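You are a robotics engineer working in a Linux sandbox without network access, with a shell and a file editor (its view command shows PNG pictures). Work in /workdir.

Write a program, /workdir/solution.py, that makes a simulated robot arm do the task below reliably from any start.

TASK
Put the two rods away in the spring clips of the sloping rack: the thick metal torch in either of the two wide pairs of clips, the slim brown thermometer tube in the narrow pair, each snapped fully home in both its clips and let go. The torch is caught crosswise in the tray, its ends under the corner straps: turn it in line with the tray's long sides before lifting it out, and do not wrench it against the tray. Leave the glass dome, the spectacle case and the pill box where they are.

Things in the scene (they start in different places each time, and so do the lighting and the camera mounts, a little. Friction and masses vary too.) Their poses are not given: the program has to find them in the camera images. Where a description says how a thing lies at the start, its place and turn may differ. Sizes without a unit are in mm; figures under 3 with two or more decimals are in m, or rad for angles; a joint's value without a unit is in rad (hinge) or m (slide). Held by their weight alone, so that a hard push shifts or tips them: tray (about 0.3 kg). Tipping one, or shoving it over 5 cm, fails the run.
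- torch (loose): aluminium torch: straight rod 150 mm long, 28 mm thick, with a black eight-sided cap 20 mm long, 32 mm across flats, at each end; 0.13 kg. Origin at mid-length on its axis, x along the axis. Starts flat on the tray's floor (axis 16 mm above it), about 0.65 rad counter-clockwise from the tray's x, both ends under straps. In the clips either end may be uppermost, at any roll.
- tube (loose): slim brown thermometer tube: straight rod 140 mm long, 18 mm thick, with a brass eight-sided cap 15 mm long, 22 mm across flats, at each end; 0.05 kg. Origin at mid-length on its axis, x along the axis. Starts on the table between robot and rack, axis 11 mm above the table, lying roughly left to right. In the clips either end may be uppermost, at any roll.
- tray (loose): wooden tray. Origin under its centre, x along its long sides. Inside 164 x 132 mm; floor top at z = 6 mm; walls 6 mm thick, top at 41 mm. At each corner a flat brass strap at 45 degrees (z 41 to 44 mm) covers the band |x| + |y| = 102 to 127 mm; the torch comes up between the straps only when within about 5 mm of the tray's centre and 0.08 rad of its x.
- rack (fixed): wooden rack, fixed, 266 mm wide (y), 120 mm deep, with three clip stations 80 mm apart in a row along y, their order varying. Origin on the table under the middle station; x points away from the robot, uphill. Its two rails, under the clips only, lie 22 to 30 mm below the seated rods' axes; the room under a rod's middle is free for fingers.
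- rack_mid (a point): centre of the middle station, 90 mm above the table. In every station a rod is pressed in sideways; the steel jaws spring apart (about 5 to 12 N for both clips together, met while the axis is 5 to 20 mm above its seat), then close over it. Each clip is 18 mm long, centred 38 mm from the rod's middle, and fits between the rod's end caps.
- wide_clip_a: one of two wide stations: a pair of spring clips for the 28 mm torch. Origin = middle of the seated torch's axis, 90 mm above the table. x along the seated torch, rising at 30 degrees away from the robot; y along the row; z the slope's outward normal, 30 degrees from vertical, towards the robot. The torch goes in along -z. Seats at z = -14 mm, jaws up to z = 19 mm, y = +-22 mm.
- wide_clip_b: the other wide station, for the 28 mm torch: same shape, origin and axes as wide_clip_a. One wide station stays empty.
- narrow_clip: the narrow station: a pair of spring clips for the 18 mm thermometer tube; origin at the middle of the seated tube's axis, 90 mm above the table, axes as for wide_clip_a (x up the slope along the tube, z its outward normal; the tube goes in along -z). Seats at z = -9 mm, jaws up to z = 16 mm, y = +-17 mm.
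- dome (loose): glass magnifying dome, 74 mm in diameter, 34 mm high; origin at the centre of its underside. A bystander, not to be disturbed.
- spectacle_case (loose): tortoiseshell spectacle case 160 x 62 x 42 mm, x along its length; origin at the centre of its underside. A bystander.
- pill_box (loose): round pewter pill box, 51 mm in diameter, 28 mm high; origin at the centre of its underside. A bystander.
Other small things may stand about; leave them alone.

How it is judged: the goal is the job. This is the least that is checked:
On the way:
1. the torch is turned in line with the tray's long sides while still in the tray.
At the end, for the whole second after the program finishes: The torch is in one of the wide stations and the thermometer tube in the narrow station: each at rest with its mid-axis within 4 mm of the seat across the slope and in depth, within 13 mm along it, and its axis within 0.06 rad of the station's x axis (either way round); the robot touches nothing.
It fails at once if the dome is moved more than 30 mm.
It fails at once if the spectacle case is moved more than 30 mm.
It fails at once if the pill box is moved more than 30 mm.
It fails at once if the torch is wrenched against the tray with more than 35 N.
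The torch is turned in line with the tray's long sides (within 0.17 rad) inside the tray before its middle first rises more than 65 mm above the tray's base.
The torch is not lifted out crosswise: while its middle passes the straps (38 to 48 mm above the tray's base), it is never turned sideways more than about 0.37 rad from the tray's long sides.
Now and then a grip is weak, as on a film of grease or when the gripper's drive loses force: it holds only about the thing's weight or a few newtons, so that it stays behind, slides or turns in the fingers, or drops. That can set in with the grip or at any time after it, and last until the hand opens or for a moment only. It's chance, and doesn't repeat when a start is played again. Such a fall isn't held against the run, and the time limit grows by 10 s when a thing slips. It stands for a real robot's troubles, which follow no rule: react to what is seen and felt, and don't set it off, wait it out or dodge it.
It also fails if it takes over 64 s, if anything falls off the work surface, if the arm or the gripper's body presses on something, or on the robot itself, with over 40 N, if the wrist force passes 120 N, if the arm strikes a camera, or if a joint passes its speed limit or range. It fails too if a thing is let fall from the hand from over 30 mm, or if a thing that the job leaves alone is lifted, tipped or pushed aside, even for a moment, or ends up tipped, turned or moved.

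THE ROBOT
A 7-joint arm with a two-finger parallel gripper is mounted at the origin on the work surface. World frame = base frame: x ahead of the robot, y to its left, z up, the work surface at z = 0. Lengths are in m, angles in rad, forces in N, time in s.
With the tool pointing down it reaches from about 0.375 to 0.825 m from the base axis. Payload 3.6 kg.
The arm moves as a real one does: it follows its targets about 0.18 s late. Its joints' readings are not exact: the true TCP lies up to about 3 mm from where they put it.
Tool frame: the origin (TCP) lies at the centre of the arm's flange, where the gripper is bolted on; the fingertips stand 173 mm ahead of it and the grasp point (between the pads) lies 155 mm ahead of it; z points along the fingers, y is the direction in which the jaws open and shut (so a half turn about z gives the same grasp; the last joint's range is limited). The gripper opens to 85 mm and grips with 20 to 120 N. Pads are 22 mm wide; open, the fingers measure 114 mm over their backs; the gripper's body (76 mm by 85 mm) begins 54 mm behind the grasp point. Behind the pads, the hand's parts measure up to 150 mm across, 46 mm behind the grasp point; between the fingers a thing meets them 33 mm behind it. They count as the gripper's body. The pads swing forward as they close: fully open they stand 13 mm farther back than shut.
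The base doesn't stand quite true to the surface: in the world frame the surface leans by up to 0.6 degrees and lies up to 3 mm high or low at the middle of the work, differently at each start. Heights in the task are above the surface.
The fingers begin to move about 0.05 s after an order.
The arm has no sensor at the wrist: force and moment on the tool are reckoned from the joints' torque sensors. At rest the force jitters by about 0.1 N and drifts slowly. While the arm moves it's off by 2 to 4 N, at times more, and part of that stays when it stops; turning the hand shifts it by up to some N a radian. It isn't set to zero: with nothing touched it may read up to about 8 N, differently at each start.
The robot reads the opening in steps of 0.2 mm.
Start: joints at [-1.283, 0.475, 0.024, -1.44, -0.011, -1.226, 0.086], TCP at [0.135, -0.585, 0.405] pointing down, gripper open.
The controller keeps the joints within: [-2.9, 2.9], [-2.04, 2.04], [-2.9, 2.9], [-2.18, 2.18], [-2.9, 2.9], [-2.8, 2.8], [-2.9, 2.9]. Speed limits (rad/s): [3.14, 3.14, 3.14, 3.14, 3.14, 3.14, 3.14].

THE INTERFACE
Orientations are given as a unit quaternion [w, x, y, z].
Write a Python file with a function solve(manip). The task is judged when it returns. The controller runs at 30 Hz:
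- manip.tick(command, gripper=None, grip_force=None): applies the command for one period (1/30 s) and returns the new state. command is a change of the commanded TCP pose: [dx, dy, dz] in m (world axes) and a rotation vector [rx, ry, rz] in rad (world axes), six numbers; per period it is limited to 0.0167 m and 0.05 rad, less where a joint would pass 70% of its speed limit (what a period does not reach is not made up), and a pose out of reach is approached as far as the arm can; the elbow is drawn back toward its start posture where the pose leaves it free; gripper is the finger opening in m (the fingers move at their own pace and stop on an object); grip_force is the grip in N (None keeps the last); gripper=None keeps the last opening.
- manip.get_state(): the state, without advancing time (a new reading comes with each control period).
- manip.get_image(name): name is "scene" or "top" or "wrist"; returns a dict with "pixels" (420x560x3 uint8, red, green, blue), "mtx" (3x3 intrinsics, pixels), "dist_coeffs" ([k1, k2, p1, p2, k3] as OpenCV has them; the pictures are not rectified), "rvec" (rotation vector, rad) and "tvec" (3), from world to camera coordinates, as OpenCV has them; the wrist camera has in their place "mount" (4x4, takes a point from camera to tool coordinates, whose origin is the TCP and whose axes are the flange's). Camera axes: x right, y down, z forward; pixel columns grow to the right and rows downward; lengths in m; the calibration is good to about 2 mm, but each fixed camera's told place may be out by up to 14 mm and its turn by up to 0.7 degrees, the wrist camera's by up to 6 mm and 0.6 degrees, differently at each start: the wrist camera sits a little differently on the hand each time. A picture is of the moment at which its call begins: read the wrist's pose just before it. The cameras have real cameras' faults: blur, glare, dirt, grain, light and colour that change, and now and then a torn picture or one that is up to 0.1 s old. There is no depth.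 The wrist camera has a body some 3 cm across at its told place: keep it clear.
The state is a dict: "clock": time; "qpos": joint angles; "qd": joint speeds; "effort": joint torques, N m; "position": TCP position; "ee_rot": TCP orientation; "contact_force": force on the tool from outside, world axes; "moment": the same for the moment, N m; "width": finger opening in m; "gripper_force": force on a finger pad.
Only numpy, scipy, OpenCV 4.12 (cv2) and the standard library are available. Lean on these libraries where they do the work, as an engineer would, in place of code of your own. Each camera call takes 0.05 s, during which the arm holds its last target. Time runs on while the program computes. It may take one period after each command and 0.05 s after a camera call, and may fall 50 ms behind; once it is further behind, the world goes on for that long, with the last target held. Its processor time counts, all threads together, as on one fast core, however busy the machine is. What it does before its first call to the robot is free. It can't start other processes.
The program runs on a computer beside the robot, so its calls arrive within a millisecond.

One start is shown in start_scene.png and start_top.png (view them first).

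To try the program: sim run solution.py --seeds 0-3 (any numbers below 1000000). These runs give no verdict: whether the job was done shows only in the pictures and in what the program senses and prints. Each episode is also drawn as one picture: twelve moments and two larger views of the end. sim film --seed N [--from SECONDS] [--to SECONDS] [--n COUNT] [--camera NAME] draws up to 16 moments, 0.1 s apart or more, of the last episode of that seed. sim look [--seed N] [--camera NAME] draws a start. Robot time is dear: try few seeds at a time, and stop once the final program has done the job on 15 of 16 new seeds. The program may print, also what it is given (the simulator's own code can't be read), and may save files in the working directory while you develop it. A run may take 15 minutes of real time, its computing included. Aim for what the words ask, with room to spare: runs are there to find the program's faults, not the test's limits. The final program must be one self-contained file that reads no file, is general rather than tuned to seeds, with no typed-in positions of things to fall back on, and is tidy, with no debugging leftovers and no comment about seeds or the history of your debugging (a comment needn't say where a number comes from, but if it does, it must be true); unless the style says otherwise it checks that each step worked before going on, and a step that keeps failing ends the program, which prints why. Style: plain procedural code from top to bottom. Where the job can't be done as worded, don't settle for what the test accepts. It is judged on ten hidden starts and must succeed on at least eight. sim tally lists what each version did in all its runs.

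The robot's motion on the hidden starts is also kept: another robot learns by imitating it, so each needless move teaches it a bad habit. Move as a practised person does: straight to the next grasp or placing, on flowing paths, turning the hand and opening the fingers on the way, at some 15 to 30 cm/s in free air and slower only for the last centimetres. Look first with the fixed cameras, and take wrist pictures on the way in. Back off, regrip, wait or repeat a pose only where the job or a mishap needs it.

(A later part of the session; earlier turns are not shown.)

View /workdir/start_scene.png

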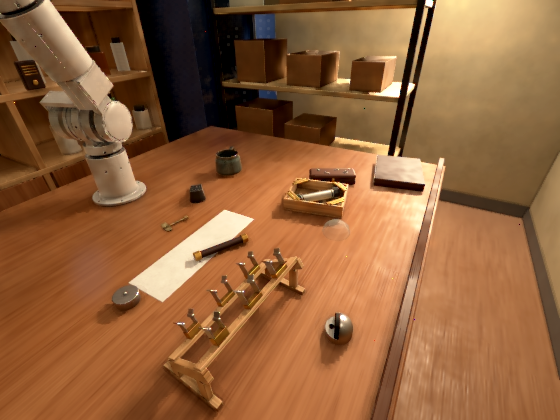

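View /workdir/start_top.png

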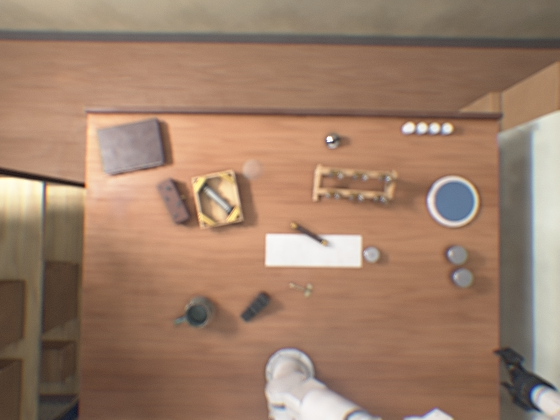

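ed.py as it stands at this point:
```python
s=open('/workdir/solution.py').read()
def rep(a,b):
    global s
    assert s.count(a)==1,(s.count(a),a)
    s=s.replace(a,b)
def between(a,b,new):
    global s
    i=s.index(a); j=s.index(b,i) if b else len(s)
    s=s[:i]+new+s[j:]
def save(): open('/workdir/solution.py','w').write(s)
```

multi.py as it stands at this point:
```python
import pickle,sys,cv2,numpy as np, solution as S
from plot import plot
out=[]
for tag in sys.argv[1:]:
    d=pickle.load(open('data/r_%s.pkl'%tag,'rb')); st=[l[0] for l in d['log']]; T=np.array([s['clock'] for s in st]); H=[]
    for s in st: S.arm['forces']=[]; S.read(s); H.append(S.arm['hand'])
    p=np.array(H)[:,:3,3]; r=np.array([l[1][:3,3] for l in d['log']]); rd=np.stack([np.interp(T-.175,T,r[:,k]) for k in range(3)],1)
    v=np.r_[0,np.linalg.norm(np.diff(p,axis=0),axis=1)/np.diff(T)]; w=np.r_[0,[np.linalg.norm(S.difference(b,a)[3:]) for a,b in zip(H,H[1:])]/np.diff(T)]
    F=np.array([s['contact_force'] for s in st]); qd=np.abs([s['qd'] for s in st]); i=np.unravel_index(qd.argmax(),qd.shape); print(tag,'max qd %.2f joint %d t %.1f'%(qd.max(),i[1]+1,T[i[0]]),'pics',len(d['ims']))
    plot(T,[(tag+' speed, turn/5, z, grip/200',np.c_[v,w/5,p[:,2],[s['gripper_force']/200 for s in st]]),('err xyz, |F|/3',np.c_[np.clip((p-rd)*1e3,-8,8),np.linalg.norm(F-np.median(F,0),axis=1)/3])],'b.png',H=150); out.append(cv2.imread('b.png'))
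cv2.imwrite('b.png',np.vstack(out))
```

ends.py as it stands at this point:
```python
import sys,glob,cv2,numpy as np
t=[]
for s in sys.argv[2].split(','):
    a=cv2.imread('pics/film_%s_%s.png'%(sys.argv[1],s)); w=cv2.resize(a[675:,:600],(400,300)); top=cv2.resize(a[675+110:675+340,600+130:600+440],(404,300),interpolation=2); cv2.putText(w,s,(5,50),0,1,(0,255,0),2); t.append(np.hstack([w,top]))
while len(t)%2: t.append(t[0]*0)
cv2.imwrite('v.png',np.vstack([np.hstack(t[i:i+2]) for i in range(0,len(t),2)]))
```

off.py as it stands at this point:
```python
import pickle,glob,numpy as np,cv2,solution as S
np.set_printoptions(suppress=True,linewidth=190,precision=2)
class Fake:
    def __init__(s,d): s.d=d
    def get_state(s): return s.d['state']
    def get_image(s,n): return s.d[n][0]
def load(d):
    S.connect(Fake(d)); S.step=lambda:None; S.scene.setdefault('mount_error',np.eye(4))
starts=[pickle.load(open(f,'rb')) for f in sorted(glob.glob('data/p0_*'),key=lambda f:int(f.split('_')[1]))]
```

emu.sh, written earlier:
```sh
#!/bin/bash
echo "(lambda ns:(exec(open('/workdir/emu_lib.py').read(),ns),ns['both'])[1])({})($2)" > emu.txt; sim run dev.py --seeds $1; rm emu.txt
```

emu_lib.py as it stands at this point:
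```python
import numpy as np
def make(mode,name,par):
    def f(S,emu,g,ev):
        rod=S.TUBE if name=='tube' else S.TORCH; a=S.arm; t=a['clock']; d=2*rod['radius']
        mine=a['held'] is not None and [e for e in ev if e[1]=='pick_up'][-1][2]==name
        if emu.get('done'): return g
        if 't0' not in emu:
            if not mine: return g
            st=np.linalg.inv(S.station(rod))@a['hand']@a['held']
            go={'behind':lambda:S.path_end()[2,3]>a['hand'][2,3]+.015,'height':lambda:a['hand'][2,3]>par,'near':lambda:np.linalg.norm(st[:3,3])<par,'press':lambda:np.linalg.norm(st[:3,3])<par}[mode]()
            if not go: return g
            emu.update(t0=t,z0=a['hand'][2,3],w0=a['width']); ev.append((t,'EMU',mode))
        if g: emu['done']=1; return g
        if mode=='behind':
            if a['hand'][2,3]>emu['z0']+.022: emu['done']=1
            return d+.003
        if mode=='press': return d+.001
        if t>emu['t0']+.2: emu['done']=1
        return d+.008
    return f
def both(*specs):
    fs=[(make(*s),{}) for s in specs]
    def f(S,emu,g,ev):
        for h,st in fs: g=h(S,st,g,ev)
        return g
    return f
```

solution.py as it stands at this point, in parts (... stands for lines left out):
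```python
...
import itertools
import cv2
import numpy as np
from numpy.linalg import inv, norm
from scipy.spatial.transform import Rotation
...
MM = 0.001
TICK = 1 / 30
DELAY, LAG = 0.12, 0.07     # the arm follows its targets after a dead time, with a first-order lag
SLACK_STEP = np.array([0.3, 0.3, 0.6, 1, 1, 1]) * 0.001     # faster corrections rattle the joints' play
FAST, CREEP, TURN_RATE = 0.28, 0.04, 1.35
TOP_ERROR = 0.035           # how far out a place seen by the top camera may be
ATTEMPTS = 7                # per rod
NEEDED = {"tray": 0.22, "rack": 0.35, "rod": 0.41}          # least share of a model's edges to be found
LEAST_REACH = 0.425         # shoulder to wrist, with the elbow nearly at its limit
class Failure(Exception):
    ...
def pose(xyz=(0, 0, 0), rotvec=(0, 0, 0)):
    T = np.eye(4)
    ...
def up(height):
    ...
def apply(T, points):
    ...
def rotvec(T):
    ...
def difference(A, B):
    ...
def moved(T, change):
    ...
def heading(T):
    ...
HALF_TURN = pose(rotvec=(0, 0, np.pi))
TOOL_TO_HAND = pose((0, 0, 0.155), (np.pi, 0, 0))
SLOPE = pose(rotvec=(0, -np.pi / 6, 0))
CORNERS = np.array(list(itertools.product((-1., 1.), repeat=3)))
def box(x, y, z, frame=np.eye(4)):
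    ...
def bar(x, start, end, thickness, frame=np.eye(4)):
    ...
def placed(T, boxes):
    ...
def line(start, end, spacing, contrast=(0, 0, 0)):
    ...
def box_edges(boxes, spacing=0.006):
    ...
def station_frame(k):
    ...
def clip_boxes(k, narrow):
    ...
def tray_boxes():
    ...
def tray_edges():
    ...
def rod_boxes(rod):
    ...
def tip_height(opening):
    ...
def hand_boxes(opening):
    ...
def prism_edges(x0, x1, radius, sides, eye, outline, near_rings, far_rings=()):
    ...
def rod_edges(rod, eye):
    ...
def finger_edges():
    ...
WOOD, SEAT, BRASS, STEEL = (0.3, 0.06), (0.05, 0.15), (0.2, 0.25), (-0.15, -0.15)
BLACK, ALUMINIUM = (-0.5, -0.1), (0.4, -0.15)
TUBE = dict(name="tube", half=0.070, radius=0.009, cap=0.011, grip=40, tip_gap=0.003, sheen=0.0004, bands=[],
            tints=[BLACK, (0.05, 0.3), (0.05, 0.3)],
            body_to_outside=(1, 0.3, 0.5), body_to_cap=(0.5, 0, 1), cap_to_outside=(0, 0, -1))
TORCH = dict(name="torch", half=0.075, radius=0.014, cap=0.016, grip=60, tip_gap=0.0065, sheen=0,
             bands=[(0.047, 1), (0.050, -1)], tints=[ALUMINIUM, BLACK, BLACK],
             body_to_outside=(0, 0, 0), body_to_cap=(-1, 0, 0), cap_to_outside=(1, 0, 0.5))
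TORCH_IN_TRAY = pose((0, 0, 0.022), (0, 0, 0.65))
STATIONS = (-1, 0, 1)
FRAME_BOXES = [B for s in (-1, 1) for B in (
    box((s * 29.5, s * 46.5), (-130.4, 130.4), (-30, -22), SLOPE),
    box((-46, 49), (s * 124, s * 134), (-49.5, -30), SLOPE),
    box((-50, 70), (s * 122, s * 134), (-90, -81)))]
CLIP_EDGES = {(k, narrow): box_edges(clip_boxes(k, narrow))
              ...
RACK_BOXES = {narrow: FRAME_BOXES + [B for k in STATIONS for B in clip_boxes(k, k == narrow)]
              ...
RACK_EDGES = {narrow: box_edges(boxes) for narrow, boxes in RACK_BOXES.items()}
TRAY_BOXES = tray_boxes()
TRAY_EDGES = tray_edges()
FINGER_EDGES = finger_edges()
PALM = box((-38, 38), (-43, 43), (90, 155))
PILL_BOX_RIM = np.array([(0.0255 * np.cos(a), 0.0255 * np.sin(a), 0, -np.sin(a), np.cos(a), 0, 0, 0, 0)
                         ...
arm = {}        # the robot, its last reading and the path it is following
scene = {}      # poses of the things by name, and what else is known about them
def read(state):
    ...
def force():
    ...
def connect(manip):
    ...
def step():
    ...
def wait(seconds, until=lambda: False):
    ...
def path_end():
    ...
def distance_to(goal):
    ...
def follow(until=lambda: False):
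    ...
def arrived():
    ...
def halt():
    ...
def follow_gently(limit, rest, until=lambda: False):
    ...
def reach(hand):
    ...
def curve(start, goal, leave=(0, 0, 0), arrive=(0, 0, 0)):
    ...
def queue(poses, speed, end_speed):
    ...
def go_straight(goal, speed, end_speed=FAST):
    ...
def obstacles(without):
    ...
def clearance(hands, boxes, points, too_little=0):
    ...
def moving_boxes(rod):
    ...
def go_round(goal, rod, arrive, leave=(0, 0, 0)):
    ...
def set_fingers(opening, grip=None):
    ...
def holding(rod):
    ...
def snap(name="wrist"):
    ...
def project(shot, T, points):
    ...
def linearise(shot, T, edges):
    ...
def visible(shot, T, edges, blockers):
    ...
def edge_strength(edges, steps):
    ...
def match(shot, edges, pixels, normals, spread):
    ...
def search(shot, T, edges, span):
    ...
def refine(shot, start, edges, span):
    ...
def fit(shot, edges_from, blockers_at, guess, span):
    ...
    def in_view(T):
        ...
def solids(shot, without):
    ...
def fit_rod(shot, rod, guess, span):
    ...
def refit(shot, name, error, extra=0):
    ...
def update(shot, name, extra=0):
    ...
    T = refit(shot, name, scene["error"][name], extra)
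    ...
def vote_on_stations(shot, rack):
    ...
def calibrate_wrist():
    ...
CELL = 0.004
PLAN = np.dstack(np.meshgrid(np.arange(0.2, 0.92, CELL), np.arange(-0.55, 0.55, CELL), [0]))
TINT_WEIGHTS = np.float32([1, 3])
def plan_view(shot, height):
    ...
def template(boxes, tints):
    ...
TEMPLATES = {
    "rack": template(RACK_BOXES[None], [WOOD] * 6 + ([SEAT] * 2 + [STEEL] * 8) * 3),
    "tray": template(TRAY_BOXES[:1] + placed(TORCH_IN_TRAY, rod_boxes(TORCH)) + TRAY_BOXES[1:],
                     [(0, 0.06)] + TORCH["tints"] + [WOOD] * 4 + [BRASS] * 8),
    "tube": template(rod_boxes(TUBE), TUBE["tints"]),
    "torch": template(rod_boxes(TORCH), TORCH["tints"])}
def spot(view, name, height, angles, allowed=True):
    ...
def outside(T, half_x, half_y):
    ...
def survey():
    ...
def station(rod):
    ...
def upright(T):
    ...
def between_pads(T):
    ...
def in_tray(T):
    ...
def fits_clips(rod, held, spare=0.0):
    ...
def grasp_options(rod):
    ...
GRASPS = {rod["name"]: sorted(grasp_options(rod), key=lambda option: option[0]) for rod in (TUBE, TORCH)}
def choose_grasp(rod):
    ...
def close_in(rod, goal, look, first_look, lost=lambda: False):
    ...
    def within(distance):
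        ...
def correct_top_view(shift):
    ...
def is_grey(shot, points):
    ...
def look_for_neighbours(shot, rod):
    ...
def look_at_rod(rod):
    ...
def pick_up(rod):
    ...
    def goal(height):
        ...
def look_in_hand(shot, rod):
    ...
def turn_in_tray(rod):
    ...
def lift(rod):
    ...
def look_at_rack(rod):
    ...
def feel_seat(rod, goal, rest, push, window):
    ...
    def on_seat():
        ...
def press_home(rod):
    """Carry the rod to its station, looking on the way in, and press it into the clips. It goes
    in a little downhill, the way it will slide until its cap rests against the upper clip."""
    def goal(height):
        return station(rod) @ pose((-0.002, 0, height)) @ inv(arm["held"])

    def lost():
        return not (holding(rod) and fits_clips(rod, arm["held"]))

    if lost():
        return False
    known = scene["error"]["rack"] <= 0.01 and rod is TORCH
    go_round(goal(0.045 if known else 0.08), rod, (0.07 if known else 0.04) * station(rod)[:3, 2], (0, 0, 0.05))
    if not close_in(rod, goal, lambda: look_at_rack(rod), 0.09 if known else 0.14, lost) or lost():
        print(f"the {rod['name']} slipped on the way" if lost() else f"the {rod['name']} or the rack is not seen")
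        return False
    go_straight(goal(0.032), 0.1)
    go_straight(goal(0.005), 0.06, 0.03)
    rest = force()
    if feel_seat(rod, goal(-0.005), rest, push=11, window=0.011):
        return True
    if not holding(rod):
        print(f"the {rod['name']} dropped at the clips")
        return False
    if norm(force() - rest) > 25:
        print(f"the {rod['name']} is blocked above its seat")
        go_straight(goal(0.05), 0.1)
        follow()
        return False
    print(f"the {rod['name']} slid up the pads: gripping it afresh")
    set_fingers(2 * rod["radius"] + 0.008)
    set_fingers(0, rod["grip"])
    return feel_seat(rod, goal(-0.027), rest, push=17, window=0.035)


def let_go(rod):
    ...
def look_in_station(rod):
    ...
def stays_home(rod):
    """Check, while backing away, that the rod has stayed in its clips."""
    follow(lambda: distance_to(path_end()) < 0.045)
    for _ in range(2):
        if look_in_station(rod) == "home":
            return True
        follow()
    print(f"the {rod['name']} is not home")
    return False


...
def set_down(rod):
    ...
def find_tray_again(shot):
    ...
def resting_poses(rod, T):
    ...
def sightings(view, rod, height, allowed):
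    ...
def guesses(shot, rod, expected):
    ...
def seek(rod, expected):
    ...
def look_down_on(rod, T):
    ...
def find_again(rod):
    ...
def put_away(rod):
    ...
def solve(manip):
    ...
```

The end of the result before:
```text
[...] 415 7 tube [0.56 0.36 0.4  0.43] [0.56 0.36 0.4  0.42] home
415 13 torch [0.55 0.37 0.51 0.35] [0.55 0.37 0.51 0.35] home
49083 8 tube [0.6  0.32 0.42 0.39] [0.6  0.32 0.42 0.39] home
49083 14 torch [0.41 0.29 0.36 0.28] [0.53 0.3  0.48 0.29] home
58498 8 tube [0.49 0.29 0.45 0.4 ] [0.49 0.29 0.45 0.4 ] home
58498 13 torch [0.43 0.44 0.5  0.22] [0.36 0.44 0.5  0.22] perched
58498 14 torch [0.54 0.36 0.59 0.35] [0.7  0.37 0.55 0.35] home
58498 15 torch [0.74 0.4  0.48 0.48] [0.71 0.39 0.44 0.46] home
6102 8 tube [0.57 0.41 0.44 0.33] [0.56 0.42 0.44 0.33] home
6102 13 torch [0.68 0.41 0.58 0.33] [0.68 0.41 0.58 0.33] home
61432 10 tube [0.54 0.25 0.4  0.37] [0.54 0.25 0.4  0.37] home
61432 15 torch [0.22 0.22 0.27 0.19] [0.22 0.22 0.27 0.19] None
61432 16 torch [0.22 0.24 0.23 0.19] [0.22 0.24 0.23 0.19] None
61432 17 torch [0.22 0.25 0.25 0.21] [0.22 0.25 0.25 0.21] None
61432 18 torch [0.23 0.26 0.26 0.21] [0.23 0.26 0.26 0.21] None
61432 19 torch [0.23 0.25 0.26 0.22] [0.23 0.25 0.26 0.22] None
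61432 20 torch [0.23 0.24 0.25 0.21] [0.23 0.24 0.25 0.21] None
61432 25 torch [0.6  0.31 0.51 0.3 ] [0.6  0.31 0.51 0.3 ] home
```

```bash
cd /workdir && cat > e9.py <<'E'
from ed import *
rep('goal(-0.027), rest, push=17, window=0.035','goal(-0.03), rest, push=17, window=0.04')
rep('''    """Check, while backing away, that the rod has stayed in its clips."""
    follow(lambda: distance_to(path_end()) < 0.045)''','''    """Check, while backing away, that the rod has stayed in its clips. The torch, which is longer,
    takes the whole way back to show both its ends."""
    follow(lambda: rod is TUBE and distance_to(path_end()) < 0.045)''')
save()
E
python e9.py; sed -i "s/return d+.001/return d+.003/" emu_lib.py; ./emu.sh 31 "('press','tube',.026),('press','torch',.026)" | tee out.txt; T=$(grep -o 'log [0-9]*' out.txt | cut -d' ' -f2); OMP_NUM_THREADS=1 python show.py $T | cut -c1-120 | awk '$2=="EV" || $5>0.4'; python multi.py $T; cp $(grep -o '/workdir/pics/.*png' out.txt) v.png
```

View /workdir/v.png

View /workdir/b.png

```text
seed 31: ran (29.91 s, 0.56 s of it while the program computed)
  peaks (forces smoothed over 0.04 s; joint_speed as a share of its limit): {'wrist_N': 30.16, 'joint_speed': 0.55}
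  printed:
    the tube slid up the pads: gripping it afresh
    the tube is home
    the torch slid up the pads: gripping it afresh
    the torch is home
    log 30223 clock 28.6 votes {-1: -0.72, 0: 0.51, 1: -0.79}
seed 31 drawn, picture: /workdir/pics/film_42_31.png
1 run
0.00 refit:rack             im1 sc 0.57  delta [-26.5  -6.8   3.6] [ 2.6 -1.4 29.7]  at [ 668.7 -172.    93.6]
0.33    EV pick_up tube
0.33    EV choose_grasp tube
0.33    EV choose_grasp -> True
0.33 calibrate_wrist:       im2 sc 0.82  delta [ 3.  -3.1  0.7] [ 0.  -0.3  3.4]  at [ 137.4 -587.8  247.8]
2.72 fit_rod:tube           im3 sc 0.69  delta [ -8.6 -14.9  -0.4] [-0.   0.6  2. ]  at [434.9 -48.   10.6]
2.83    EV choose_grasp tube
2.83    EV choose_grasp -> True
3.23 fit_rod:tube           im4 sc 0.75  delta [ 1.1 -0.9  0.3] [-0.   0.6  9.7]  at [434.5 -49.4  10.9]
4.42    EV pick_up -> True
4.42    EV lift tube
4.42    EV lift -> True
4.42    EV press_home tube
5.75 fit_rod:tube           im5 sc 0.60  delta [ 1.  -0.1 -0. ] [-0.   0.1 -5.3]  at [ 589.2 -136.8  156.9]
6.10 fit_rod:tube           im6 sc 0.57  delta [ 1.  -0.3 -0. ] [-0.   0.  -3.7]  at [ 631.5 -163.3  163.2]
6.18 refit:rack             im6 sc 0.49  delta [-0.7  0.2  0.5] [  1.8  -1.3 -11.5]  at [ 674.4 -170.6   92.8]
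6.75    EV EMU press
9.78    EV press_home -> False
9.78    EV set_down tube
9.78    EV set_down -> None
9.78    EV let_go tube
10.02    EV let_go -> None
10.02    EV find_again tube
11.32    EV seek tube
12.27 fit_rod:tube           im7 sc 0.41  delta [ -4.8   1.3 -10.5] [  0.9 -63.3 -30.1]  at [ 666.6 -226.1   60.6]
12.42 fit_rod:tube           im7 sc 0.41  delta [ -4.9   1.4 -10.6] [  0.3 -35.8 -27.7]  at [ 666.6 -226.    60.4]
12.66 fit_rod:tube           im7 sc 0.63  delta [ -9.9  -1.4 -15.7] [  0.9  24.8 -92.6]  at [ 623.1 -159.4   61.3]
12.69 fit_rod:tube           im7 sc 0.63  delta [ 3.3 -0.  -2.5] [-0.  -3.6 -0.7]  at [ 621.7 -159.1   57.4]
12.72    EV seek -> True
12.72    EV find_again -> None
12.72    EV pick_up tube
12.72    EV choose_grasp tube
12.72    EV choose_grasp -> True
13.39 fit_rod:tube           im8 sc 0.55  delta [ 1.9 -1.9  0.3] [-0.   0.1 -0.2]  at [ 622.8 -161.3   58.7]
13.51    EV choose_grasp tube
13.51    EV choose_grasp -> True
13.91 fit_rod:tube           im9 sc 0.64  delta [ 1.  -1.   2.2] [ 0.   0.3 -2.7]  at [ 622.4 -162.2   61.1]
15.09    EV pick_up -> True
15.09    EV lift tube
15.09    EV lift -> True
15.09    EV press_home tube
15.09 fit_rod:tube           im10 sc 0.60  delta [ 0.5 -0.  -0. ] [-0.   0.  -3.4]  at [ 622.9 -162.    61.3]
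15.18 refit:rack             im10 sc 0.50  delta [-0.3 -0.3  0.2] [-1.3 -6.1 -4.7]  at [ 674.1 -170.8   93. ]
15.47 fit_rod:tube           im11 sc 0.59  delta [ 0.6 -0.  -0. ] [-0.   0.1 -3.4]  at [ 621.8 -162.1   69.9]
15.56 refit:rack             im11 sc 0.42  delta [ 0.1 -0.3  0.4] [ 1.5 -3.  -0.9]  at [ 674.1 -171.1   93.4]
16.56    EV press_home -> True
16.56    EV let_go tube
16.79    EV let_go -> None
16.79    EV stays_home tube
17.23 fit_rod:tube           im12 sc 0.60  delta [-2.5  0.8 -0.3] [ 0.  -0.8  4.7]  at [ 667.2 -169.1   88.8]
17.34 fit_rod:tube           im12 sc 0.46  delta [-3.8  0.4 -0.1] [ 0.  -1.2  4. ]  at [ 661.  -168.4   96.8]
17.41    EV stays_home -> True
17.41    EV pick_up torch
17.41    EV choose_grasp torch
17.41    EV choose_grasp -> True
18.76 fit_rod:torch          im13 sc 0.53  delta [-0.4 -3.9  0. ] [ -0.    0.1 -10.2]  at [585.  136.3  21.8]
19.19 refit:tray             im14 sc 0.57  delta [-0.1 -0.1  2.2] [-1.6 -2.6 -4.6]  at [582.9 139.6   1.9]
19.27 fit_rod:torch          im14 sc 0.76  delta [-0.1  1.7  0.1] [ 0.   0.5 -7. ]  at [583.7 137.6  24.1]
20.81    EV pick_up -> True
20.81    EV lift torch
21.88 fit_rod:torch          im15 sc 0.71  delta [ 0.4 -0.4  0.1] [ 0.  -0.1 -2.7]  at [582.9 139.2  25.8]
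21.96 refit:tray             im15 sc 0.55  delta [ 0.7 -0.   0.2] [-2.3 -2.2 -3.5]  at [583.6 139.5   2.1]
21.99    EV lift -> True
21.99    EV press_home torch
23.49 fit_rod:torch          im16 sc 0.68  delta [ 0.3 -0.3  0.1] [ 0.  -0.3 -4.4]  at [641.4 -63.2 153.4]
23.61 fit_rod:torch          im17 sc 0.67  delta [ 0.3 -0.2  0.1] [ 0.  -0.2 -4.4]  at [648.9 -82.5 151.1]
23.69 refit:rack             im17 sc 0.54  delta [-1.1  0.5  0.1] [ 0.6 -1.2 -0.8]  at [ 673.1 -170.4   93.5]
24.26    EV EMU press
26.99    EV press_home -> True
26.99    EV let_go torch
27.23    EV let_go -> None
27.23    EV stays_home torch
28.32 fit_rod:torch          im18 sc 0.74  delta [-4.   0.2 -0.2] [ 0.  -3.3  1.1]  at [678.3 -89.9  88.5]
28.44 fit_rod:torch          im18 sc 0.47  delta [-6.4  0.5 -0.9] [ 0.  -2.9 -5.4]  at [671.3 -88.5  95.8]
28.51    EV stays_home -> True
30223 max qd 1.74 joint 6 t 10.8 pics 19
```

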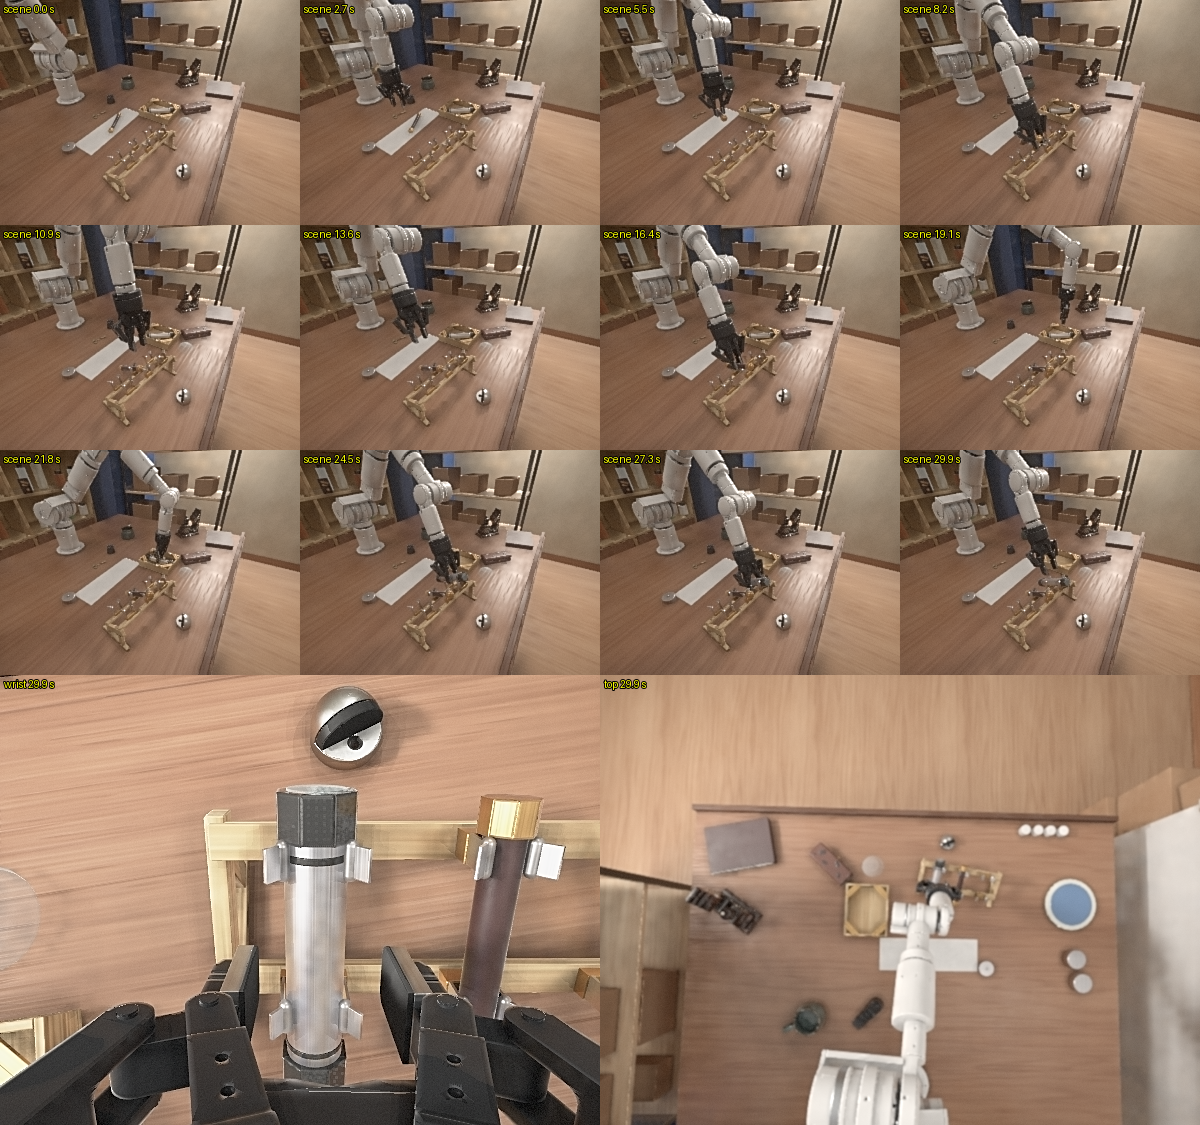

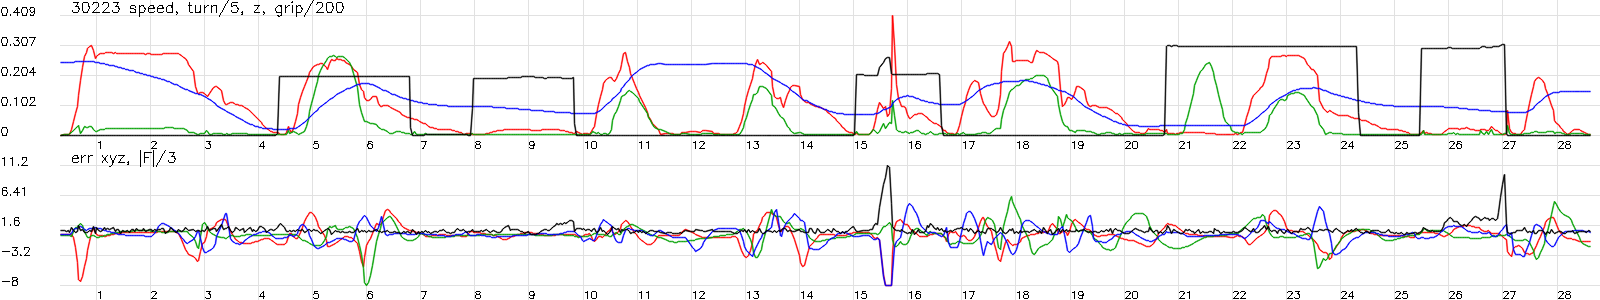

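```bash
cd /workdir && ls emu.txt 2>/dev/null; md5sum solution.py; sim run solution.py --seeds 200-203
```

```text
690b4a0f29e38a6a0eee50e5c51b6f9c  solution.py
seed 200: ran (19.03 s, 0.15 s of it while the program computed)
  peaks (forces smoothed over 0.04 s; joint_speed as a share of its limit): {'wrist_N': 27.45, 'joint_speed': 0.39}
  printed:
    the tube is home
    the torch is home
seed 201: ran (34.34 s, 3.42 s of it while the program computed)
  peaks (forces smoothed over 0.04 s; joint_speed as a share of its limit): {'wrist_N': 2.11, 'joint_speed': 0.34}
  printed:
    the tube is not where it was thought to be
    the tube is not where it was thought to be
    Stopped: the tube cannot be found
seed 202: ran (18.11 s, 0.26 s of it while the program computed)
  peaks (forces smoothed over 0.04 s; joint_speed as a share of its limit): {'wrist_N': 28.13, 'joint_speed': 0.64}
  printed:
    the tube is home
    the torch is home
seed 203: ran (18.68 s, 0.38 s of it while the program computed)
  peaks (forces smoothed over 0.04 s; joint_speed as a share of its limit): {'wrist_N': 27.25, 'joint_speed': 0.34}
  printed:
    the tube is home
    the torch is home
seed 200 drawn, picture: /workdir/pics/film_46_200.png
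seed 201 drawn, picture: /workdir/pics/film_46_201.png
seed 202 drawn, picture: /workdir/pics/film_46_202.png
seed 203 drawn, picture: /workdir/pics/film_46_203.png
4 run
```

View /workdir/pics/film_46_201.png

```bash
cd /workdir && python ends.py 46 200,202,203
```

View /workdir/v.png

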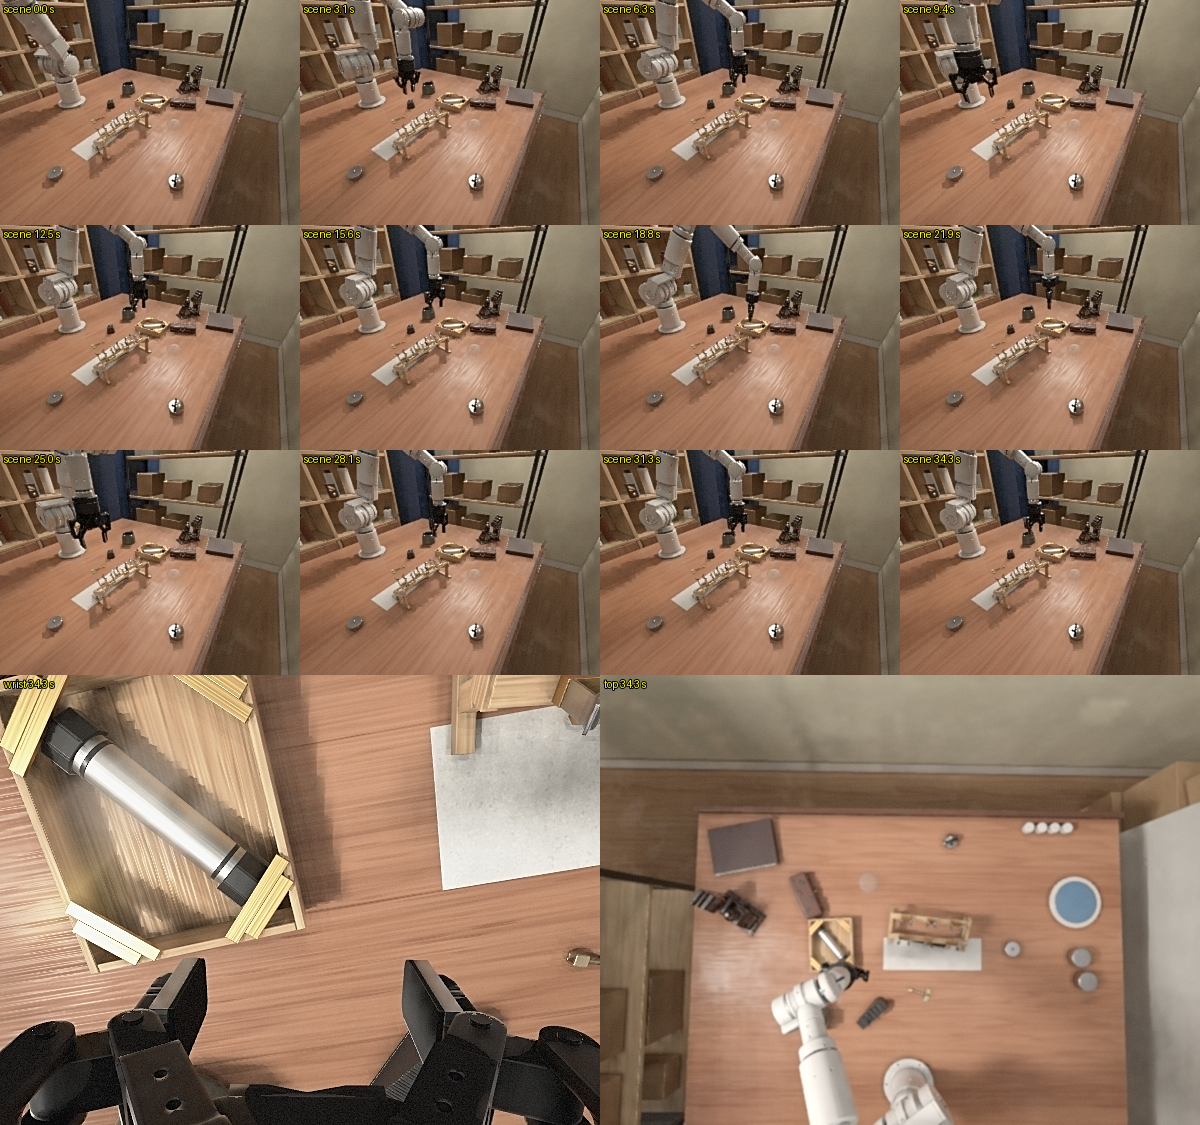

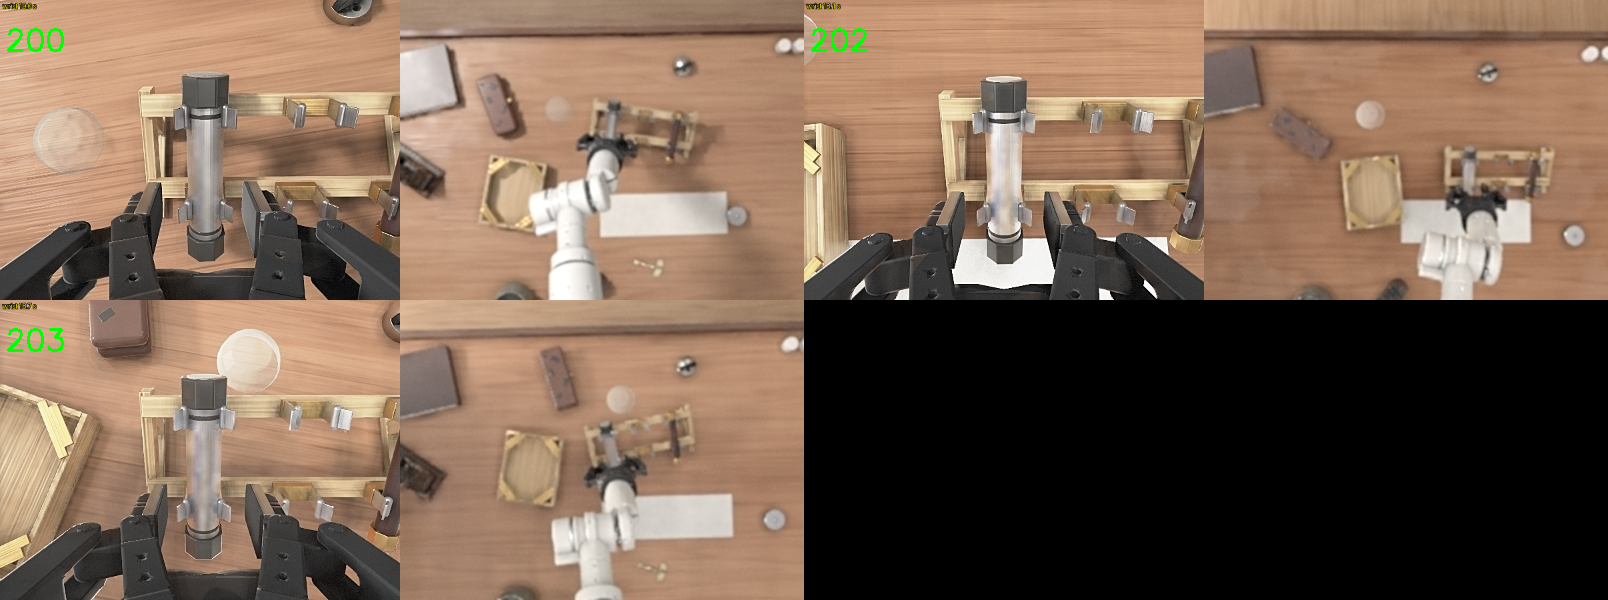

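```bash
cd /workdir && sim look --seed 201 --camera top; sim look --seed 201 --camera scene;  sim look --seed 129 --camera scene; ls -t pics | head -4
```

```text
picture: /workdir/pics/look_66.png
picture: /workdir/pics/look_67.png
picture: /workdir/pics/look_68.png
look_68.png
look_67.png
look_66.png
film_46_203.png
```

```bash
cd /workdir && python -c "
import cv2,numpy as np
a=cv2.imread('pics/look_66.png');b=cv2.imread('pics/look_67.png');c=cv2.imread('pics/look_68.png');print(a.shape)
r=lambda x:cv2.resize(x,None,fx=4,fy=4,interpolation=2)
cv2.imwrite('v.png',np.hstack([r(a[180:320,230:390]),r(b[180:320,140:310]),r(c[180:320,140:310])]))"
```

View /workdir/v.png

```text
(420, 560, 3)
```

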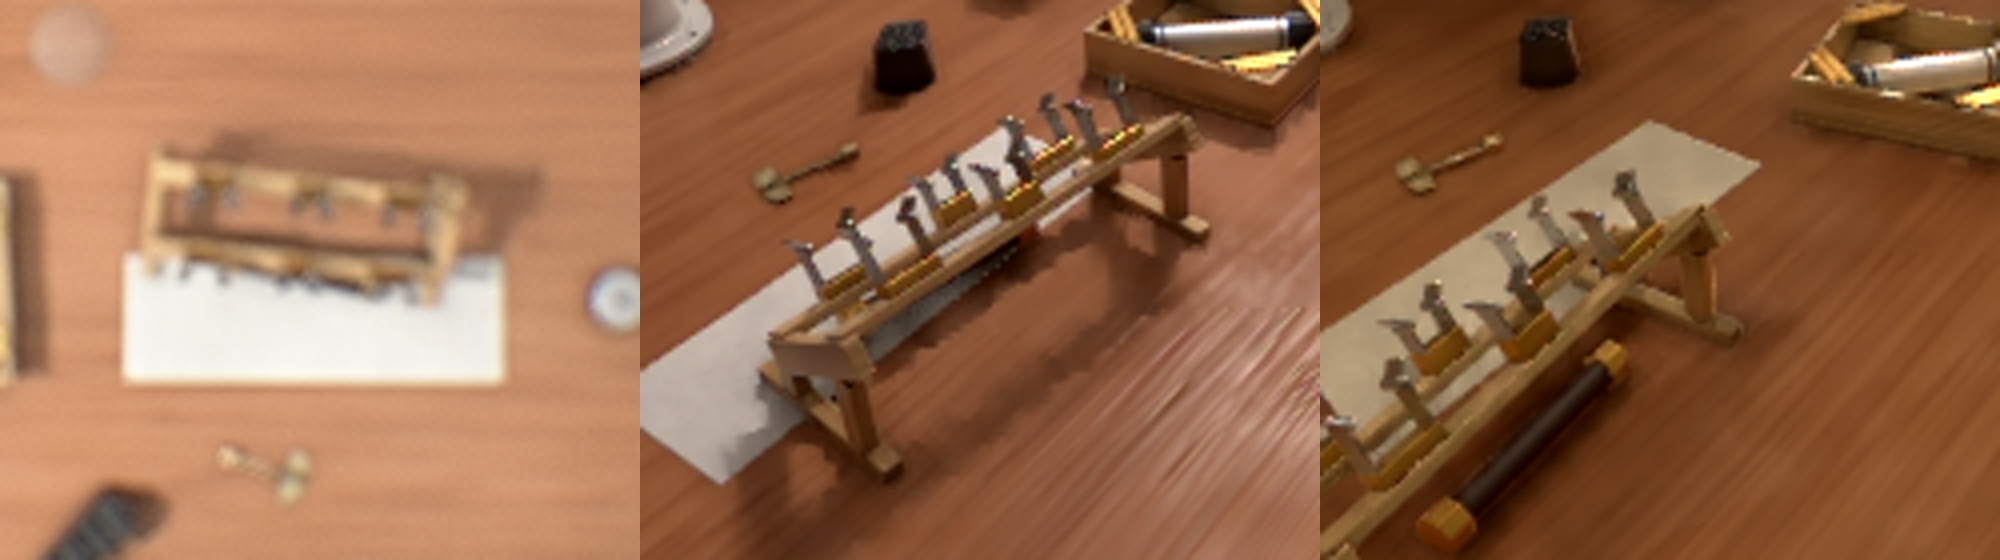

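```bash
cd /workdir && cat > d7.py <<'E'
from off import *
ims=[d['top'][0] for d in starts]
base=dict(ims[0],rvec=np.mean([i['rvec'] for i in ims],0),tvec=np.mean([i['tvec'] for i in ims],0))
ims+=[dict(base,pixels=cv2.imread('looks/%d.png'%s)[:,:,::-1].copy()) for s in range(100,160)]+[dict(base,pixels=cv2.imread('pics/look_66.png')[:,:,::-1].copy())]
R=[]
for k,im in enumerate(ims):
    load(dict(starts[0],top=[im])); S.refit=lambda *a:None; S.survey(); sh=S.snap('top'); v=S.plan_view(sh,.011); al=S.outside(S.scene['tray'],.1,.085); A=np.arange(0,np.pi,.11)
    T,a=S.spot(v,'tube',.011,A,al); T2,b=S.spot(v,'tube',.011,A,al&S.outside(T,.07,.03)); ra=S.spot(S.plan_view(sh,.06),'rack',.09,np.arange(-.6,.61,.06))[1]
    rel=np.linalg.inv(S.scene['rack'])@T
    R.append((k if k<18 else k+82,a,b,ra,*rel[:2,3],*T[:2,3],S.heading(T),*T2[:2,3],S.heading(T2),S.scene['rack'][0,3]))
R=np.array(R); np.set_printoptions(precision=3); print(R[np.argsort(R[:,1])][:14]); print(R[:,2].max(),R[:-1].min(0),R[:-1].max(0)); print(np.sort(R[:,4])[::-1][:14])
E
OMP_NUM_THREADS=1 python d7.py
```

```text
[[160.      0.234   0.212   0.23   -0.104   0.229   0.42    0.19    0.      0.484  -0.122   1.54    0.496]
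 [120.      0.274   0.242   0.262   0.203   0.689   0.844   0.494   0.44    0.5     0.006   1.43    0.6  ]
 [129.      0.283   0.222   0.329   0.021   0.006   0.548  -0.214   1.65    0.54   -0.306   1.76    0.528]
 [152.      0.284   0.188   0.233  -0.231   0.226   0.448   0.05    2.31    0.508   0.206   0.11    0.692]
 [121.      0.286   0.244   0.23   -0.24   -0.066   0.368  -0.214   1.43    0.592  -0.474   0.22    0.604]
 [ 11.      0.286   0.281   0.235  -0.066  -0.077   0.484  -0.174   0.99    0.552  -0.162   1.65    0.54 ]
 [150.      0.305   0.177   0.189  -0.183   0.159   0.452  -0.022   1.76    0.632  -0.486   2.97    0.644]
 [125.      0.31    0.189   0.23    0.048  -0.264   0.54   -0.27    1.32    0.792   0.47    0.11    0.524]
 [116.      0.321   0.232   0.22   -0.146  -0.105   0.408  -0.202   1.21    0.856   0.506   0.33    0.56 ]
 [139.      0.322   0.178   0.202  -0.177   0.031   0.524  -0.034   1.1     0.612  -0.47    3.08    0.696]
 [138.      0.328   0.225   0.267  -0.094   0.279   0.5     0.058   1.76    0.24    0.13    2.53    0.56 ]
 [156.      0.33    0.215   0.319  -0.088  -0.094   0.484  -0.27    1.1     0.82    0.466   0.22    0.56 ]
 [118.      0.336   0.208   0.253  -0.102   0.034   0.528  -0.118   1.54    0.628  -0.082   1.54    0.632]
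 [153.      0.338   0.248   0.284  -0.078   0.025   0.564  -0.066   1.98    0.572   0.062   0.22    0.644]]
0.3305911123752594 [ 0.     0.274  0.17   0.135 -0.304 -0.264  0.36  -0.27   0.44   0.24  -0.51   0.     0.492] [159.      0.477   0.331   0.374   0.203   0.689   0.844   0.494   2.31    0.904   0.506   3.08    0.72 ]
[ 0.203  0.048  0.021 -0.045 -0.066 -0.078 -0.084 -0.088 -0.09  -0.092 -0.092 -0.094 -0.097 -0.097]
```

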